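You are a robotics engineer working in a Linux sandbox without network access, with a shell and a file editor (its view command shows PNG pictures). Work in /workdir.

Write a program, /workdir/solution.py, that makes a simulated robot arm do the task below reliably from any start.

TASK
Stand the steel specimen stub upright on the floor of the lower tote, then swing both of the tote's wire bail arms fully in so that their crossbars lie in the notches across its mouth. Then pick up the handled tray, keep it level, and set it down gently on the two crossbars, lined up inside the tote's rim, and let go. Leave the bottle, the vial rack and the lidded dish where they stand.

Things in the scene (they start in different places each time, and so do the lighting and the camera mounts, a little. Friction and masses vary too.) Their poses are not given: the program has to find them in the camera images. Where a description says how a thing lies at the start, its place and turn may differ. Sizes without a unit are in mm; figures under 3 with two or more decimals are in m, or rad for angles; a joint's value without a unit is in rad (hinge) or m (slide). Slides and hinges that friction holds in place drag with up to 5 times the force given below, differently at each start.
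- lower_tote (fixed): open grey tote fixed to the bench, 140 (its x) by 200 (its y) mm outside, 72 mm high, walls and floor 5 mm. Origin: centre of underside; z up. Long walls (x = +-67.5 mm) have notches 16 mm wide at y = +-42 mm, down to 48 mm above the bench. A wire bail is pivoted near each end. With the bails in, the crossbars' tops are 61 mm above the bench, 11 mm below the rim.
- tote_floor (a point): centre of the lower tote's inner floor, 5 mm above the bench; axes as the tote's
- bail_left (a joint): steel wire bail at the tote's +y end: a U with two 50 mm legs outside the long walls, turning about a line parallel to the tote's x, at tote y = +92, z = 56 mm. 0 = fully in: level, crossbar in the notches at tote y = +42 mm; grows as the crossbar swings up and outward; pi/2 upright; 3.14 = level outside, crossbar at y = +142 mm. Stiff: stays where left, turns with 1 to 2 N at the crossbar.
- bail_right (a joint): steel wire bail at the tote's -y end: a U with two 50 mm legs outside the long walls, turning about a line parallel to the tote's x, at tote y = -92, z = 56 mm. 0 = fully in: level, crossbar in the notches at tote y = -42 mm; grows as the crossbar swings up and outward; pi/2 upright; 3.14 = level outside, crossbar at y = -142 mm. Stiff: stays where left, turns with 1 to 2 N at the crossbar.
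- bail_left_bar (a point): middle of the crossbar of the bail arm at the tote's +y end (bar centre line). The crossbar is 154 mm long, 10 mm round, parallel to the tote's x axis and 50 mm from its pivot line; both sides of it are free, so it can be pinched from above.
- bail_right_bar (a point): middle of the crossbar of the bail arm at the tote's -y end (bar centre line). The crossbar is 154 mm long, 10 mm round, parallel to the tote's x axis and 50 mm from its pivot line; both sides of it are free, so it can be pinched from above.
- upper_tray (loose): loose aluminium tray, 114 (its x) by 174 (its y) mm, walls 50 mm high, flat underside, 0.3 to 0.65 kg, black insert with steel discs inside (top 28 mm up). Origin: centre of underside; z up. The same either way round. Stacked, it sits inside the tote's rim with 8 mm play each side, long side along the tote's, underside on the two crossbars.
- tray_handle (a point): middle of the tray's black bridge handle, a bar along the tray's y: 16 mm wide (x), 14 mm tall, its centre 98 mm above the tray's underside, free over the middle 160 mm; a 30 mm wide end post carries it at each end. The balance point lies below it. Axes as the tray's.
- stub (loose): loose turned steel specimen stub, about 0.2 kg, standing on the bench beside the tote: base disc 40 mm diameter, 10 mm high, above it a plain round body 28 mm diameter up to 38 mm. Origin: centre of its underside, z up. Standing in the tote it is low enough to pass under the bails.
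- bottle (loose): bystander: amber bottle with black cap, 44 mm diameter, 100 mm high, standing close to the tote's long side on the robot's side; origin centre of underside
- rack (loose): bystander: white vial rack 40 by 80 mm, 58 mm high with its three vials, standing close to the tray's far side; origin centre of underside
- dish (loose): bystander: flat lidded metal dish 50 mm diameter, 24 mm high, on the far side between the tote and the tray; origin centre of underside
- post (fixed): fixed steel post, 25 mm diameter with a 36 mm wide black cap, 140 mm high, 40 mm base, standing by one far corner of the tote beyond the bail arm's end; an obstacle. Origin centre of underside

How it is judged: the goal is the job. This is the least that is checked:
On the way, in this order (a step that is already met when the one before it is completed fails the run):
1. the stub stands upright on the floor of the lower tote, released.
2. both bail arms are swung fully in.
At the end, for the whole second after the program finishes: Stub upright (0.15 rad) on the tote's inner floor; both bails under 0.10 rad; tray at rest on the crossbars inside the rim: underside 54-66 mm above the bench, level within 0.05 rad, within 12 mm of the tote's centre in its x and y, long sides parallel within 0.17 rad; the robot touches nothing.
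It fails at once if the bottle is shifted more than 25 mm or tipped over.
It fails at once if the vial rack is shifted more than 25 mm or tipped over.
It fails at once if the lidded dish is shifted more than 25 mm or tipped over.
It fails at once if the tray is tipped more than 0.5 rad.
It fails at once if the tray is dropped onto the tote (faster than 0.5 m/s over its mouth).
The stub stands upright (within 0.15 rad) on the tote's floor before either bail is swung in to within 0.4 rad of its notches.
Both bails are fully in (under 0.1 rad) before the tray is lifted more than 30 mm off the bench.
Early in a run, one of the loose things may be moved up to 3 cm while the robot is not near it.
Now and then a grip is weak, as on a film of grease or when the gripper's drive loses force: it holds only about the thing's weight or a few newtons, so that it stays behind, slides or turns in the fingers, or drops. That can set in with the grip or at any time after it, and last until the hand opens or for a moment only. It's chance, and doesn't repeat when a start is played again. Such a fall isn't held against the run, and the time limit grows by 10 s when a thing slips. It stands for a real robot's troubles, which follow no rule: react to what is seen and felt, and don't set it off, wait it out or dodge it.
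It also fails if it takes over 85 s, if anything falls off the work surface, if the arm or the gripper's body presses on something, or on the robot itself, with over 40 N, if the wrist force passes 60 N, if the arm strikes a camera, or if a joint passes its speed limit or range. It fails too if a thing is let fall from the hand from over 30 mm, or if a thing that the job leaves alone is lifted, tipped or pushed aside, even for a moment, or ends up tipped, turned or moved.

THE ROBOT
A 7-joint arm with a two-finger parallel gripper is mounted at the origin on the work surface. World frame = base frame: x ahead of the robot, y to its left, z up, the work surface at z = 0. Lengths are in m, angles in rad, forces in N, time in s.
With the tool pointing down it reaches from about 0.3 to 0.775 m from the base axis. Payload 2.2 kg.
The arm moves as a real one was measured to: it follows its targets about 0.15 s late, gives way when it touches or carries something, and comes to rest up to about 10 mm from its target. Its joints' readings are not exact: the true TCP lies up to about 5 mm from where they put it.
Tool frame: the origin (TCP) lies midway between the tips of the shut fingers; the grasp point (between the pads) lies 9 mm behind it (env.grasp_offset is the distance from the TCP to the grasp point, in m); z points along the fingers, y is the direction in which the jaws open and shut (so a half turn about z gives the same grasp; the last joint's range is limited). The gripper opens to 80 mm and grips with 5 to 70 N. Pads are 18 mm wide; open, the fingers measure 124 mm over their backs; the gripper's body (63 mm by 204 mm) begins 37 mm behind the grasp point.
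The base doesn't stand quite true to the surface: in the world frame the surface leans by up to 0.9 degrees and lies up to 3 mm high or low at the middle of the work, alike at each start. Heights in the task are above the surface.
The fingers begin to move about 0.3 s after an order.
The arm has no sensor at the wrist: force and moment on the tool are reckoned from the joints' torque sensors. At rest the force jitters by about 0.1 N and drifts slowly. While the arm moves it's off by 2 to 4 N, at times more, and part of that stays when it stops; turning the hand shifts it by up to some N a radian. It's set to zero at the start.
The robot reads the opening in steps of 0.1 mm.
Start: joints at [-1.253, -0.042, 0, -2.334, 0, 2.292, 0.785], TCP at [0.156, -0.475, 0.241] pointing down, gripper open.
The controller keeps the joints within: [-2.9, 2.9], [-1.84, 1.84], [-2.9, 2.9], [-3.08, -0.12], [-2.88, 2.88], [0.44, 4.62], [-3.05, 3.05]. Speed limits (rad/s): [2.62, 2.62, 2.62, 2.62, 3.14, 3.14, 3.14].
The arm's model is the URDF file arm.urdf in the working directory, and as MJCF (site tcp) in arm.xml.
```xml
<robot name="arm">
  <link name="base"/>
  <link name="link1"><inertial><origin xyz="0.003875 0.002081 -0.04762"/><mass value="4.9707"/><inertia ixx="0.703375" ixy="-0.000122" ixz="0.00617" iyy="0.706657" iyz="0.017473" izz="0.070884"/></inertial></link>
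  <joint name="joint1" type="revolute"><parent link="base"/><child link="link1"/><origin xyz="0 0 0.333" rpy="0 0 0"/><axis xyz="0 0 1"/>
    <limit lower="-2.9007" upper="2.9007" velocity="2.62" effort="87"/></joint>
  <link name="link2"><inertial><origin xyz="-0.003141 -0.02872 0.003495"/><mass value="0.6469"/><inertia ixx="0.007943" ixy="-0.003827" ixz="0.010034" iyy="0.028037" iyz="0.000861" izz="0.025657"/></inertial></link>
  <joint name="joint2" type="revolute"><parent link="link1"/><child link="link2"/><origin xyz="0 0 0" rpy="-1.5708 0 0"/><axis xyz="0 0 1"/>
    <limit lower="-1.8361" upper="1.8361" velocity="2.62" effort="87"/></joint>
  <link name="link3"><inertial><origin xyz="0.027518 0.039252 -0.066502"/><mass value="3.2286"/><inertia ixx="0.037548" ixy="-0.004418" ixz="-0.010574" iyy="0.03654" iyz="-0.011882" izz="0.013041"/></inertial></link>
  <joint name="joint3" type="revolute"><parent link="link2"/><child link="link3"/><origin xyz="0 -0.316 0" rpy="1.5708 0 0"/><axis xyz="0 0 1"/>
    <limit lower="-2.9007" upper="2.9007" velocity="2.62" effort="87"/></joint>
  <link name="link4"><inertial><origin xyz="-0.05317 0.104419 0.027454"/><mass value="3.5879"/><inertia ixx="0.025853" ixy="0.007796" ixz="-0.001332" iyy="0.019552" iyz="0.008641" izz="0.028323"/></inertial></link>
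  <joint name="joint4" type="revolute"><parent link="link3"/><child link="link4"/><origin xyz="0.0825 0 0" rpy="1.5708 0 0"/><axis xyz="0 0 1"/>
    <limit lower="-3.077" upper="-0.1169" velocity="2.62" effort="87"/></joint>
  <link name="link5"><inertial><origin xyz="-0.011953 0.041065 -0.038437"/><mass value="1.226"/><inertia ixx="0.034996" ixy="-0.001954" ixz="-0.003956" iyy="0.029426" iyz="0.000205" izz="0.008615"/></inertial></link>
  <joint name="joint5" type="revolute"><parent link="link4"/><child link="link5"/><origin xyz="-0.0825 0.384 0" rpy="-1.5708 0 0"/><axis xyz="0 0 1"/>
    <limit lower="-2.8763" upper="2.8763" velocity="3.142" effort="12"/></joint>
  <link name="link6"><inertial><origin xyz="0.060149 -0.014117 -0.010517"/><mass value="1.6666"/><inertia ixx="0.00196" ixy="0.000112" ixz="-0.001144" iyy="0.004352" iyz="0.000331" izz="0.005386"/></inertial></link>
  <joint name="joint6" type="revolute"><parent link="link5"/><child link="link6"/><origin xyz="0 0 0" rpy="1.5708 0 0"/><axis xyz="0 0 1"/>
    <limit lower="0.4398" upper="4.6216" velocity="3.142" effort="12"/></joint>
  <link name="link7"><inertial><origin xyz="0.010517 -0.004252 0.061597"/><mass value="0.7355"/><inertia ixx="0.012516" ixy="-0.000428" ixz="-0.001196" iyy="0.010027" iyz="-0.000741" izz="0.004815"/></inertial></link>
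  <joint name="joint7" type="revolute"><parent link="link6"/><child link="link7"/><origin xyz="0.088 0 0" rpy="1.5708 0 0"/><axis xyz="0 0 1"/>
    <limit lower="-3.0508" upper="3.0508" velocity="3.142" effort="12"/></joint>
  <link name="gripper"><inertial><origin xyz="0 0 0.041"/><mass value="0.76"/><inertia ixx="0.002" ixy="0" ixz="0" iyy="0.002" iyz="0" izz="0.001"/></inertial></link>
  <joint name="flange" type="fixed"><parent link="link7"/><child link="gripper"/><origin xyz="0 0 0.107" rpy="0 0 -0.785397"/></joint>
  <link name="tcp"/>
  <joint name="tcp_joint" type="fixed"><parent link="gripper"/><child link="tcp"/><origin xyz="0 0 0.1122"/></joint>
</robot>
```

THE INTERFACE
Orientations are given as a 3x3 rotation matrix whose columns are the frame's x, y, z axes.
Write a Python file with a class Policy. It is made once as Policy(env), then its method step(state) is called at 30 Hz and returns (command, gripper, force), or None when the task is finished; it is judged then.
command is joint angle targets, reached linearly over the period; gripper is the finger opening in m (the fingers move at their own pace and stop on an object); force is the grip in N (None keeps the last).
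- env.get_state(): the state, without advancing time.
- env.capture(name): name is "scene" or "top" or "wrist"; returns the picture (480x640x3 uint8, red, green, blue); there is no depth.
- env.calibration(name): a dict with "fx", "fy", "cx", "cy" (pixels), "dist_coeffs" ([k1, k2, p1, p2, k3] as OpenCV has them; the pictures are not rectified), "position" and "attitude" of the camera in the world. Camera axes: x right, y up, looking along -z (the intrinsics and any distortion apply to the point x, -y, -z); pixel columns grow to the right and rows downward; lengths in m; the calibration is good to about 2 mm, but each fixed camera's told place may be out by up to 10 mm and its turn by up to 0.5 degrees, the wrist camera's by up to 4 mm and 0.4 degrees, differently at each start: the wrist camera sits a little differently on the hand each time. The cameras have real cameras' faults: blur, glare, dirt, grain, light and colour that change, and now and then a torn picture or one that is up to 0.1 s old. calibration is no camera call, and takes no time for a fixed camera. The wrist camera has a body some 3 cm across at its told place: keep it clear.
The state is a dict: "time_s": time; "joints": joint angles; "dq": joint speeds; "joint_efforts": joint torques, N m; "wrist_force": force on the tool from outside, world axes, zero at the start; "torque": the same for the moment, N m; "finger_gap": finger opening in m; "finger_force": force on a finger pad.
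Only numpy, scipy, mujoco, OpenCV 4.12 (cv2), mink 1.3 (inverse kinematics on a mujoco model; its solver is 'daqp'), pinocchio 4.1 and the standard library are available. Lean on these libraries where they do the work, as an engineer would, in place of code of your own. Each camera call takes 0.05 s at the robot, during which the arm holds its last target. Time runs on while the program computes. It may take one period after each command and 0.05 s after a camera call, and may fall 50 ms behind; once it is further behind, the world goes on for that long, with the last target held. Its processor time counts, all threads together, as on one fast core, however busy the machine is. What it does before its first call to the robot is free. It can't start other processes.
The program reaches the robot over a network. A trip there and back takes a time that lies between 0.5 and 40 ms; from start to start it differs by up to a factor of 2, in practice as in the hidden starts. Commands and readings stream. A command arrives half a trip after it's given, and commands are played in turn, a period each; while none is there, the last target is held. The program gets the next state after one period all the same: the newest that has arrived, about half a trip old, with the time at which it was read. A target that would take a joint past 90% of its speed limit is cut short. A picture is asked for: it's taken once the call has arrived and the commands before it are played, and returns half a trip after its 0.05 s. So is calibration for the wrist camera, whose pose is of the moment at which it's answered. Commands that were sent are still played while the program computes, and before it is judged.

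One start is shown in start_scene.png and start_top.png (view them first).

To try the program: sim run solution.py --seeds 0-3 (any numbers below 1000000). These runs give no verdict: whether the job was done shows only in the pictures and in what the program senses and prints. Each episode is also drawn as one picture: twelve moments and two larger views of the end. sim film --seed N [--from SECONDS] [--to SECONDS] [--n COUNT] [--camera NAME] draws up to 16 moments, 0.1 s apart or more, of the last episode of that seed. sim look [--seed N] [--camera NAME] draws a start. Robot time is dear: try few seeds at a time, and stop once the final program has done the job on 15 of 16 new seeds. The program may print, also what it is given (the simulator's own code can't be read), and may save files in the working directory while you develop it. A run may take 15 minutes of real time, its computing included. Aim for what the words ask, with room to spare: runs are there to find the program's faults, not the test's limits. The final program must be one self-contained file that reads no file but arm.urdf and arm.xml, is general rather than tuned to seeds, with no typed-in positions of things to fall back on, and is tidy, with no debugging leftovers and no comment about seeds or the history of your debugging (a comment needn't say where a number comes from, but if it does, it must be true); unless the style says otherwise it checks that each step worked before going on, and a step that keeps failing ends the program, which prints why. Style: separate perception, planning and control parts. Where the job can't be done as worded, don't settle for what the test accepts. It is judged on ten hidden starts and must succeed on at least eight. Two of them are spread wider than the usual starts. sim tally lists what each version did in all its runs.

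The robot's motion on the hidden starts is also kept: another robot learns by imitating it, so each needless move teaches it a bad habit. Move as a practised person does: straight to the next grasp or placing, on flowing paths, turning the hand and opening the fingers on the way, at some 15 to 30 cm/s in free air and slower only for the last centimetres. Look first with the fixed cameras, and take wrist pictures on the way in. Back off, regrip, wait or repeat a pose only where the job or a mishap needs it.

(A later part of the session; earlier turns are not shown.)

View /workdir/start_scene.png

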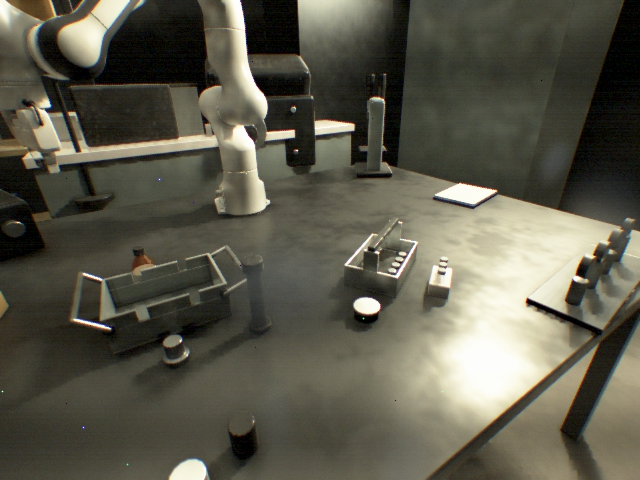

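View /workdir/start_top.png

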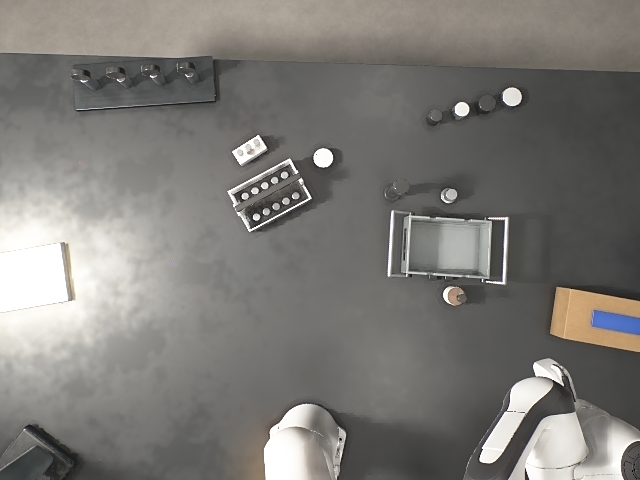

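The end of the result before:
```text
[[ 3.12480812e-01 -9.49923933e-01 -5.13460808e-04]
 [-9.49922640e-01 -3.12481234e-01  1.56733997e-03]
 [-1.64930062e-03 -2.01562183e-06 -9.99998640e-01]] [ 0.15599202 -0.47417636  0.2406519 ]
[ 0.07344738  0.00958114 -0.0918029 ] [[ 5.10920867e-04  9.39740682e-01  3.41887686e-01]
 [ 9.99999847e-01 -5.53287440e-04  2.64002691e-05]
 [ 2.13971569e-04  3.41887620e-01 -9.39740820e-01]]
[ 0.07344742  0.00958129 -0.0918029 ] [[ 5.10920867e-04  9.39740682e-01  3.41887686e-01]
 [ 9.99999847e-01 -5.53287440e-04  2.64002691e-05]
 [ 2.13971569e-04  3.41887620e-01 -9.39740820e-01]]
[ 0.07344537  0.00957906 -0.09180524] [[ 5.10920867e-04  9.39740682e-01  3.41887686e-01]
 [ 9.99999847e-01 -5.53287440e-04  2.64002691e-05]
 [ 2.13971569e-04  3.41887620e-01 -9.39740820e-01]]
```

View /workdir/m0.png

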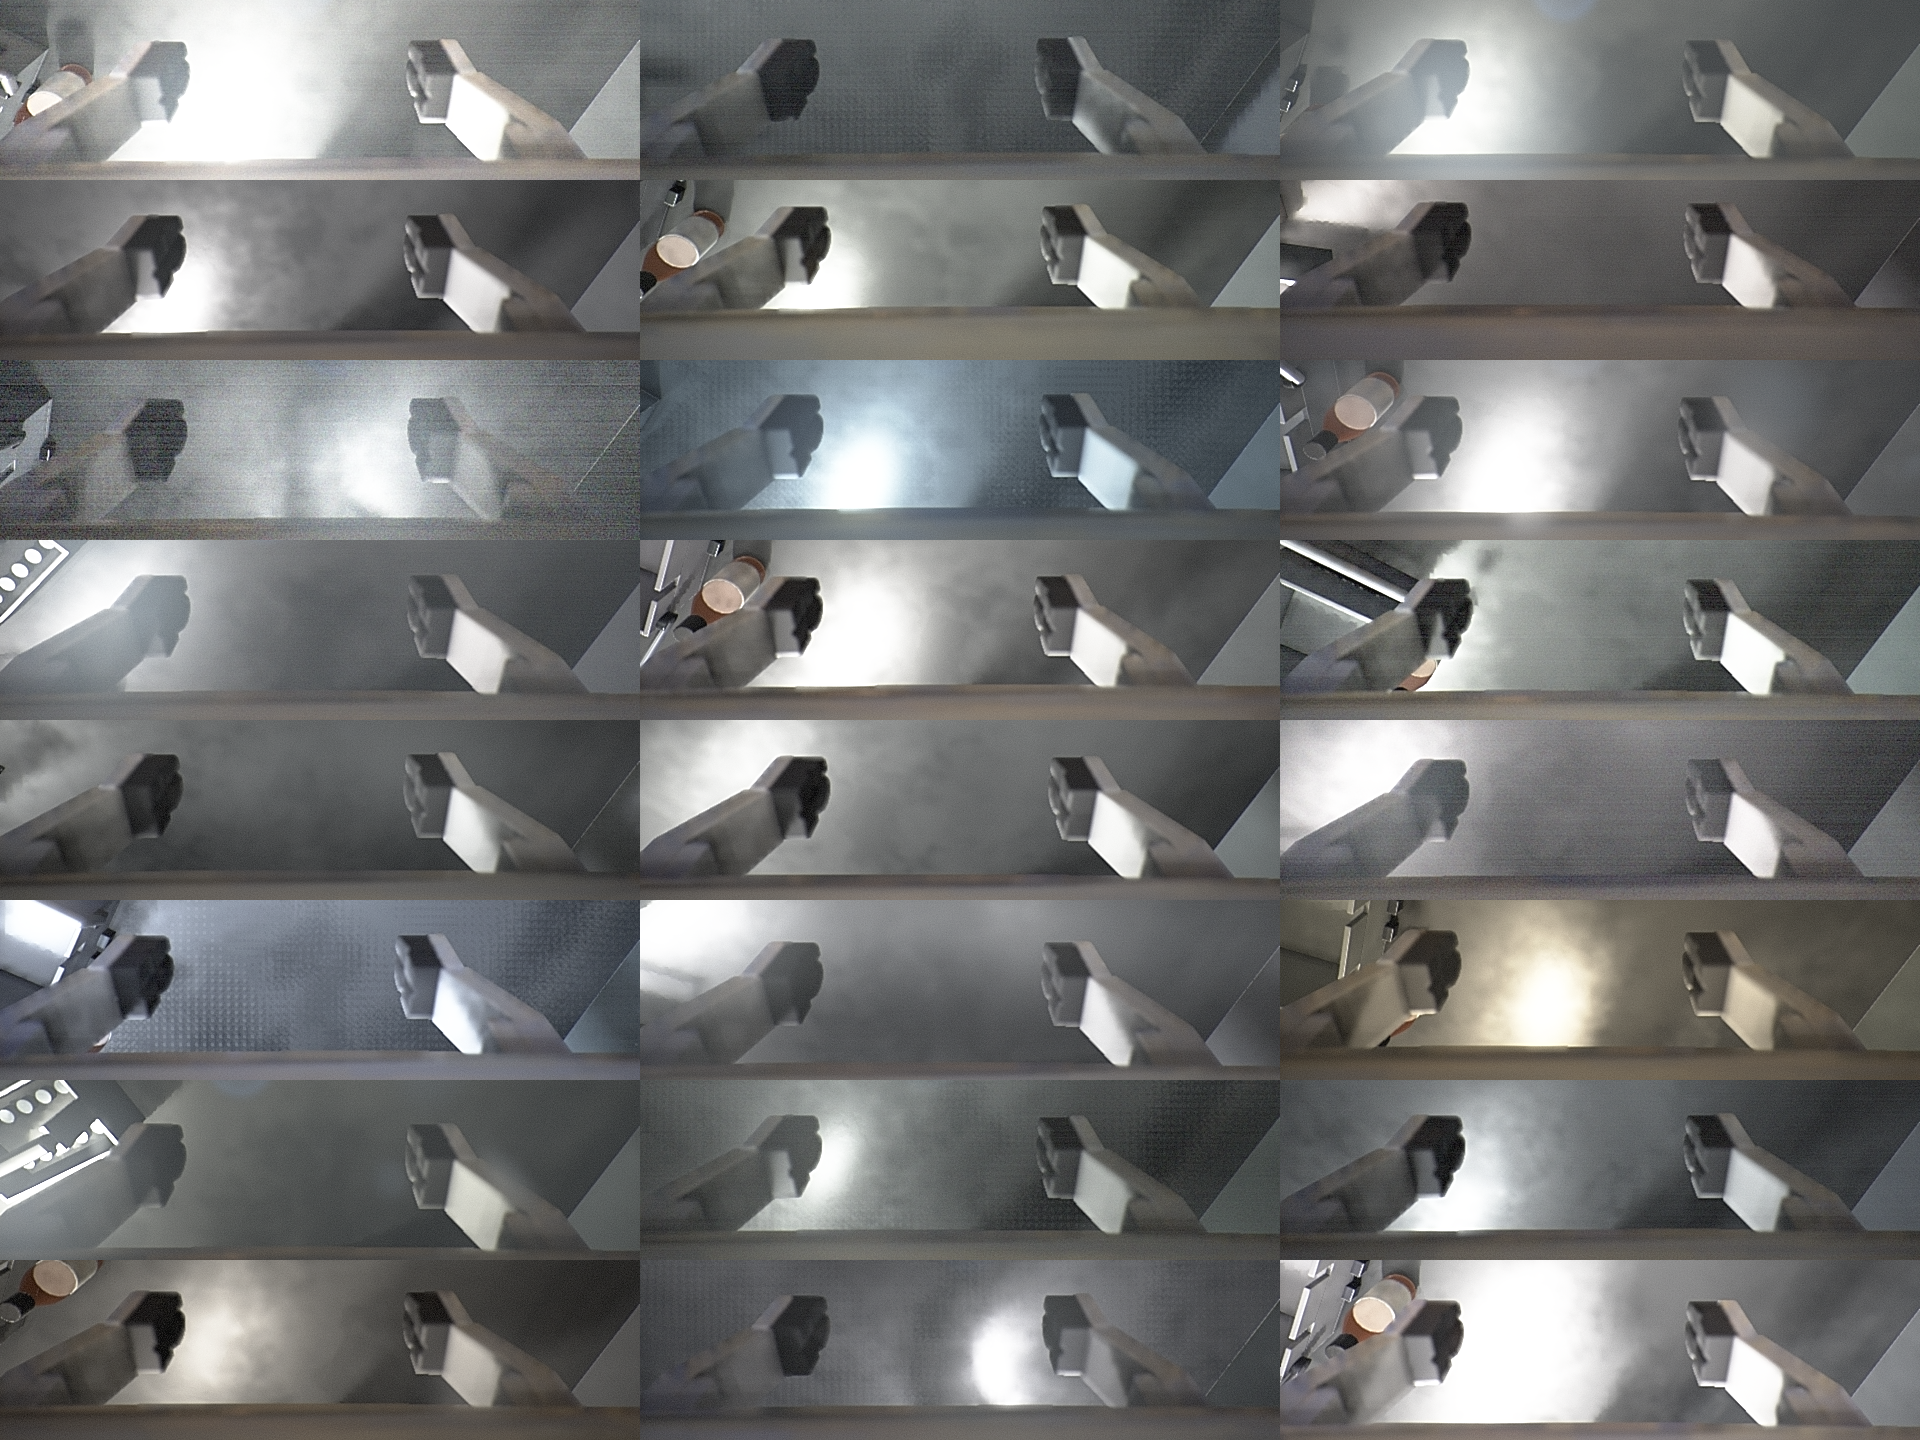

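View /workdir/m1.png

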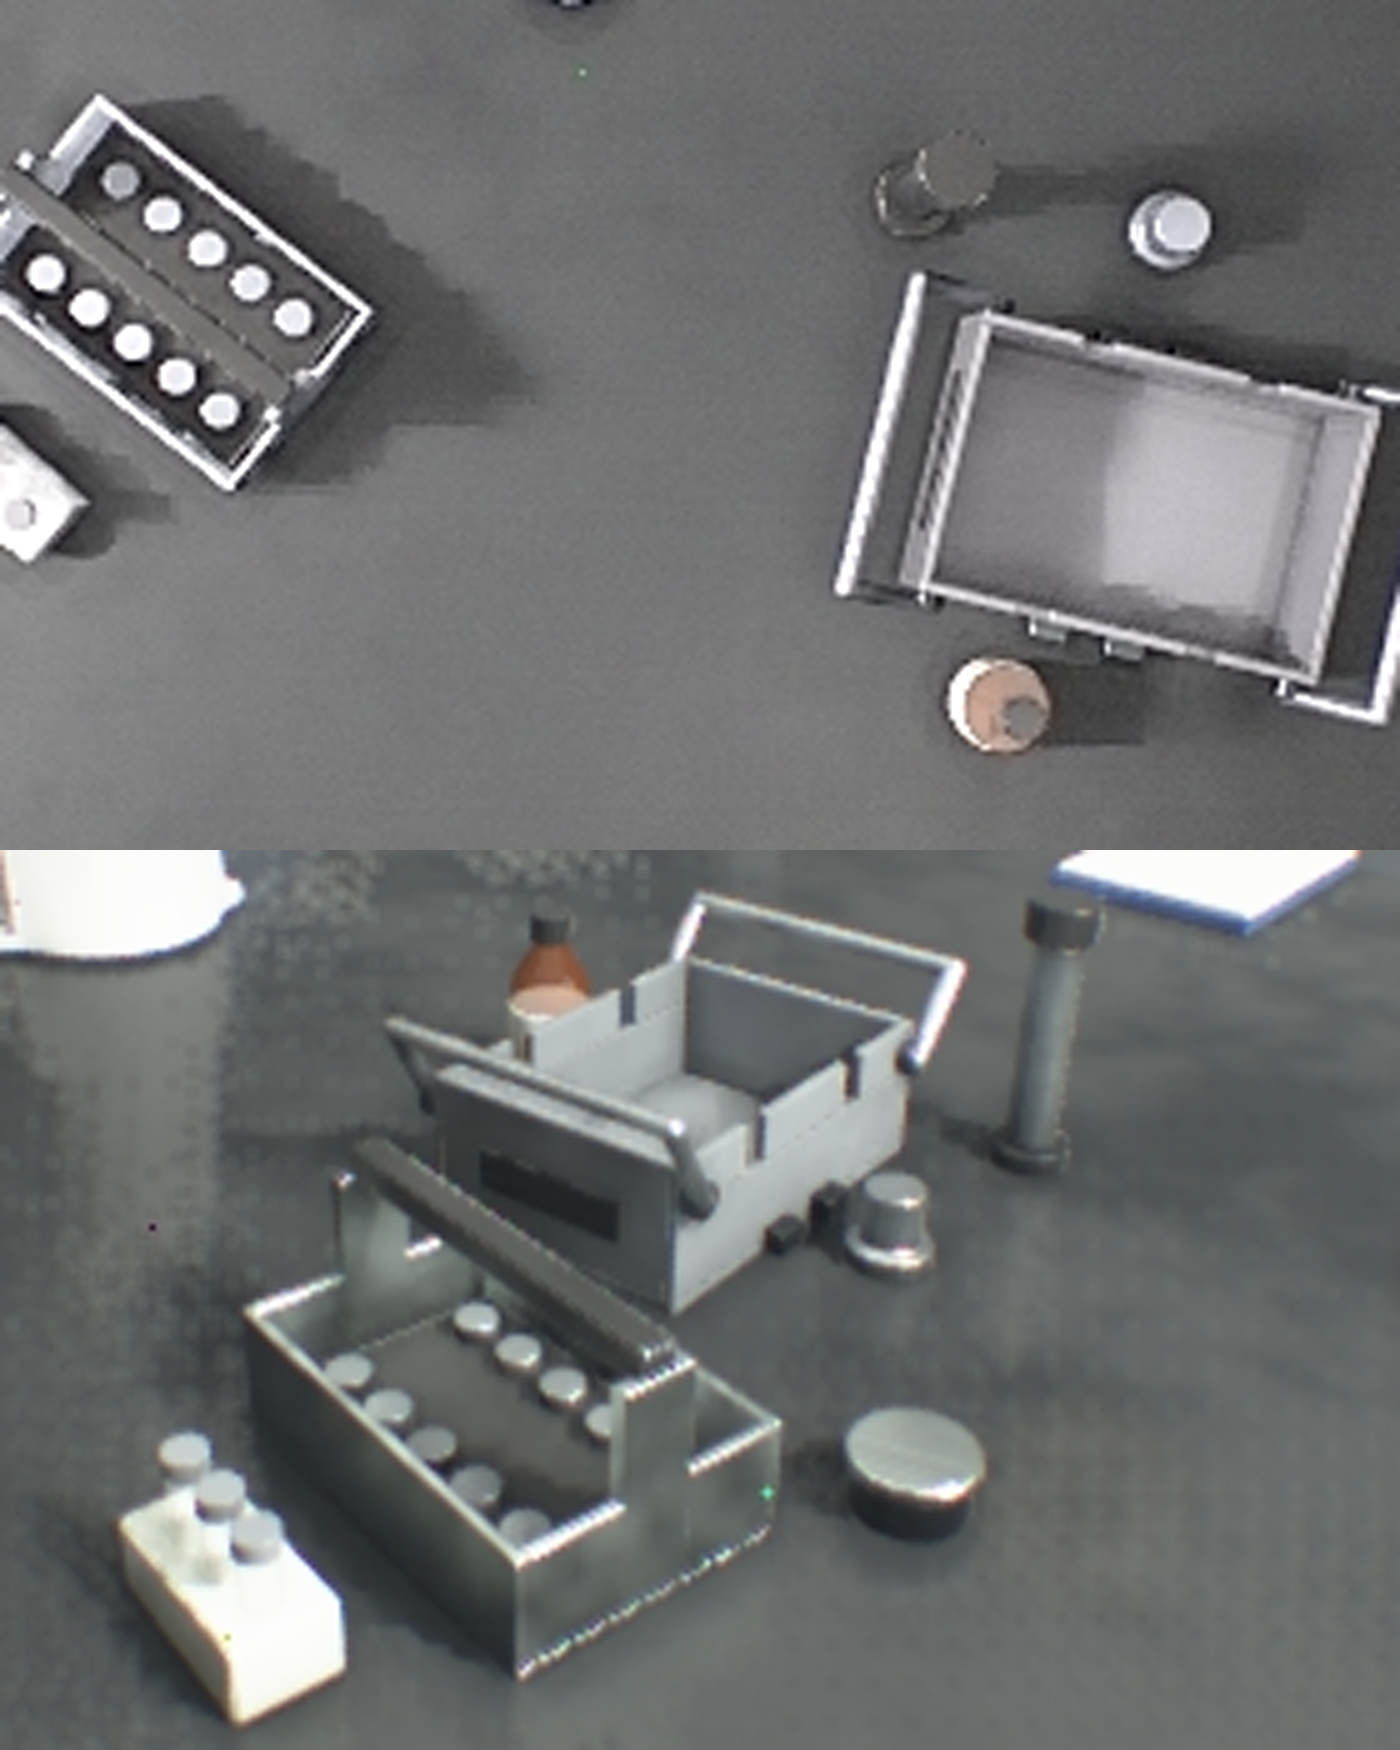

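```bash
cd /workdir; cat > dev/p0.py <<'E'
import numpy as np, cv2
cv2.setNumThreads(1)
def rz(a):
    c,s=np.cos(a),np.sin(a); return np.array([[c,-s,0],[s,c,0],[0,0,1.]])
class View:
    def __init__(s,rgb,cal,pos=None,att=None):
        s.rgb=rgb; s.cal=cal
        s.pos=np.array(cal['position'] if pos is None else pos); s.R=np.array(cal['attitude'] if att is None else att)*[1,-1,-1]
        s.gray=cv2.cvtColor(rgb,cv2.COLOR_RGB2GRAY).astype(np.float32)
    def project(s,P):
        c=(P-s.pos)@s.R; z=np.maximum(c[...,2],1e-3); x=c[...,0]/z; y=c[...,1]/z
        r=x*x+y*y; k=s.cal['dist_coeffs']; f=1+r*(k[0]+r*(k[1]+r*k[4]))
        return np.stack([x*f*s.cal['fx']+s.cal['cx'],y*f*s.cal['fy']+s.cal['cy']],-1)
    def back(s,uv,z):
        K=np.array([[s.cal['fx'],0,s.cal['cx']],[0,s.cal['fy'],s.cal['cy']],[0,0,1]])
        n=cv2.undistortPoints(np.array(uv,float).reshape(-1,1,2),K,s.cal['dist_coeffs'])[:,0]
        d=np.c_[n,np.ones(len(n))]@s.R.T
        return (s.pos+d*((z-s.pos[2])/d[:,2])[:,None]).squeeze()
    def rect(s,img,c,half,z,step):
        xs=np.arange(-half[0],half[0],step)+c[0]; ys=np.arange(-half[1],half[1],step)+c[1]
        P=np.stack(np.meshgrid(xs,ys,[z],indexing='ij'),-1)[:,:,0]
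        uv=s.project(P).astype(np.float32)
        return cv2.remap(img,uv,None,cv2.INTER_LINEAR,borderMode=cv2.BORDER_REPLICATE),P
def find_rect(v,size,z,angles):
    step=.0025
    im,P=v.rect(v.gray,(.55,0),(.5,.5),z,step)
    im=cv2.GaussianBlur(im,(0,0),.7); n=im.shape[0]; best=[]
    for a in angles:
        M=cv2.getRotationMatrix2D((n/2,n/2),np.degrees(-a),1)
        r=cv2.warpAffine(im,M,(n,n))
        hx,hy=[int(round(d/2/step)) for d in size]
        def ridge(ax):
            b=cv2.blur(r,(5,1) if ax==0 else (1,5))
            d=np.minimum(b-np.roll(b,2,ax),b-np.roll(b,-2,ax)); d=np.clip(d/12,0,1)
            return cv2.blur(d,(2*hy,1) if ax==0 else (1,2*hx))
        A,B=ridge(0),ridge(1)
        A=cv2.dilate(A,np.ones((2,1)));B=cv2.dilate(B,np.ones((1,2)))
        S=np.sqrt(np.roll(A,hx,0))+np.sqrt(np.roll(A,-hx,0))+np.sqrt(np.roll(B,hy,1))+np.sqrt(np.roll(B,-hy,1))
        _,m,_,loc=cv2.minMaxLoc(S)
        q=cv2.invertAffineTransform(M)@[loc[0]-.5,loc[1]-.5,1]
        best.append((m/4,P[0,0,0]+q[1]*step,P[0,0,1]+q[0]*step,a))
    return max(best)
def find_stub(v,tote):
    im,P=v.rect(v.gray,tote[:2]+rz(tote[2])[:2,:2]@[.12,-.01],(.06,.1),.03,.002)
    S=cv2.GaussianBlur(im,(0,0),4)-cv2.GaussianBlur(im,(0,0),8)
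    L=(P[...,:2]-tote[:2])@rz(tote[2])[:2,:2]
    S[(L[...,0]<.095)|(L[...,0]>.15)]=-99
    return P[np.unravel_index(S.argmax(),S.shape)]
if __name__=='__main__':
    import pickle,time
    I=[]
    for k in range(24):
        d=pickle.load(open(f'data/start{k}.pkl','rb')); v=View(d['top'][0],d['top_cal']); t=time.time()
        a=find_rect(v,(.135,.195),.072,np.radians(np.arange(-45,45,2.))); b=find_rect(v,(.111,.171),.05,np.radians(np.arange(-90,90,2.)))
        st=find_stub(v,np.array(a[1:]))
        print(k,np.round(a,3),np.round(b,3),np.round(rz(a[3]).T@(st-[a[1],a[2],0]),3),round(time.time()-t,2))
        im=v.rgb[...,::-1].copy()
        for r,sz,z in((a,(.135,.195),.072),(b,(.111,.171),.05)):
            C=np.array([[1,1,0],[1,-1,0],[-1,-1,0],[-1,1,0]])*[sz[0]/2,sz[1]/2,0]@rz(r[3]).T+[r[1],r[2],z]
            cv2.polylines(im,[np.round(v.project(C)).astype(np.int32)],True,(0,0,255))
        cv2.circle(im,np.round(v.project(st)).astype(int),3,(0,0,255))
        I.append(im[70:350,110:530])
    cv2.imwrite('m0.png',np.vstack([np.hstack(I[i:i+4]) for i in range(0,24,4)]))
E
python dev/p0.py
```

View /workdir/m0.png

```text
0 [ 0.983  0.529 -0.115 -0.297] [ 0.919  0.533  0.287 -0.873] [0.14  0.007 0.03 ] 0.29
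1 [0.941 0.491 0.107 0.262] [ 0.92   0.63  -0.088 -1.501] [0.121 0.    0.03 ] 0.29
2 [ 0.931  0.557 -0.121 -0.227] [0.929 0.518 0.214 0.209] [ 0.133 -0.021  0.03 ] 0.28
3 [0.895 0.528 0.148 0.052] [ 0.931  0.59  -0.314 -1.431] [ 0.119 -0.036  0.03 ] 0.28
4 [ 0.943  0.503 -0.266 -0.262] [ 0.929  0.639  0.309 -0.977] [0.133 0.012 0.03 ] 0.28
5 [ 0.943  0.495  0.182 -0.122] [ 0.951  0.506 -0.076 -1.466] [ 0.138 -0.012  0.03 ] 0.29
6 [ 0.934  0.499 -0.115 -0.087] [ 0.94   0.579  0.359 -1.396] [ 0.123 -0.07   0.03 ] 0.29
7 [ 0.967  0.472  0.252 -0.157] [ 0.919  0.567 -0.181  1.152] [ 0.127 -0.043  0.03 ] 0.29
8 [ 0.957  0.477 -0.172  0.157] [ 0.892  0.71   0.065 -0.593] [ 0.13  -0.052  0.03 ] 0.29
9 [0.92  0.439 0.151 0.157] [ 0.921  0.478 -0.24  -0.559] [ 0.127 -0.027  0.03 ] 0.28
10 [ 0.968  0.462 -0.299 -0.227] [ 0.92   0.551  0.186 -0.628] [0.138 0.009 0.03 ] 0.28
11 [ 0.876  0.403 -0.152 -0.297] [ 0.915  0.654  0.169 -0.279] [ 0.129 -0.032  0.03 ] 0.28
12 [ 0.962  0.436  0.26  -0.192] [ 0.911  0.581 -0.158  1.047] [ 0.135 -0.076  0.03 ] 0.28
13 [ 0.951  0.483  0.221 -0.122] [ 0.9    0.6   -0.262  1.257] [ 0.141 -0.05   0.03 ] 0.28
14 [0.916 0.45  0.137 0.227] [ 0.897  0.592 -0.275  1.117] [ 0.13 -0.    0.03] 0.28
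15 [ 0.954  0.431 -0.228 -0.262] [0.938 0.502 0.168 1.082] [0.14  0.001 0.03 ] 0.28
16 [ 0.957  0.558  0.046 -0.087] [ 0.925  0.546 -0.317  0.07 ] [ 0.136 -0.055  0.03 ] 0.28
17 [ 0.925  0.414 -0.25  -0.087] [0.932 0.458 0.219 0.489] [ 0.118 -0.052  0.03 ] 0.28
18 [ 0.9    0.473  0.268 -0.262] [ 0.906  0.417 -0.213 -0.803] [ 0.118 -0.042  0.03 ] 0.28
19 [ 0.917  0.434  0.304 -0.262] [ 0.958  0.639 -0.202 -0.908] [0.139 0.02  0.03 ] 0.28
20 [0.842 0.453 0.18  0.017] [ 0.922  0.584 -0.286 -0.105] [ 0.126 -0.014  0.03 ] 0.28
21 [ 0.979  0.516 -0.248 -0.262] [ 0.913  0.629  0.193 -0.384] [ 0.136 -0.055  0.03 ] 0.28
22 [0.972 0.421 0.289 0.087] [ 0.93   0.627 -0.219  0.838] [ 0.129 -0.017  0.03 ] 0.28
23 [ 0.909  0.466 -0.269 -0.227] [0.945 0.607 0.18  0.803] [ 0.126 -0.037  0.03 ] 0.28
```

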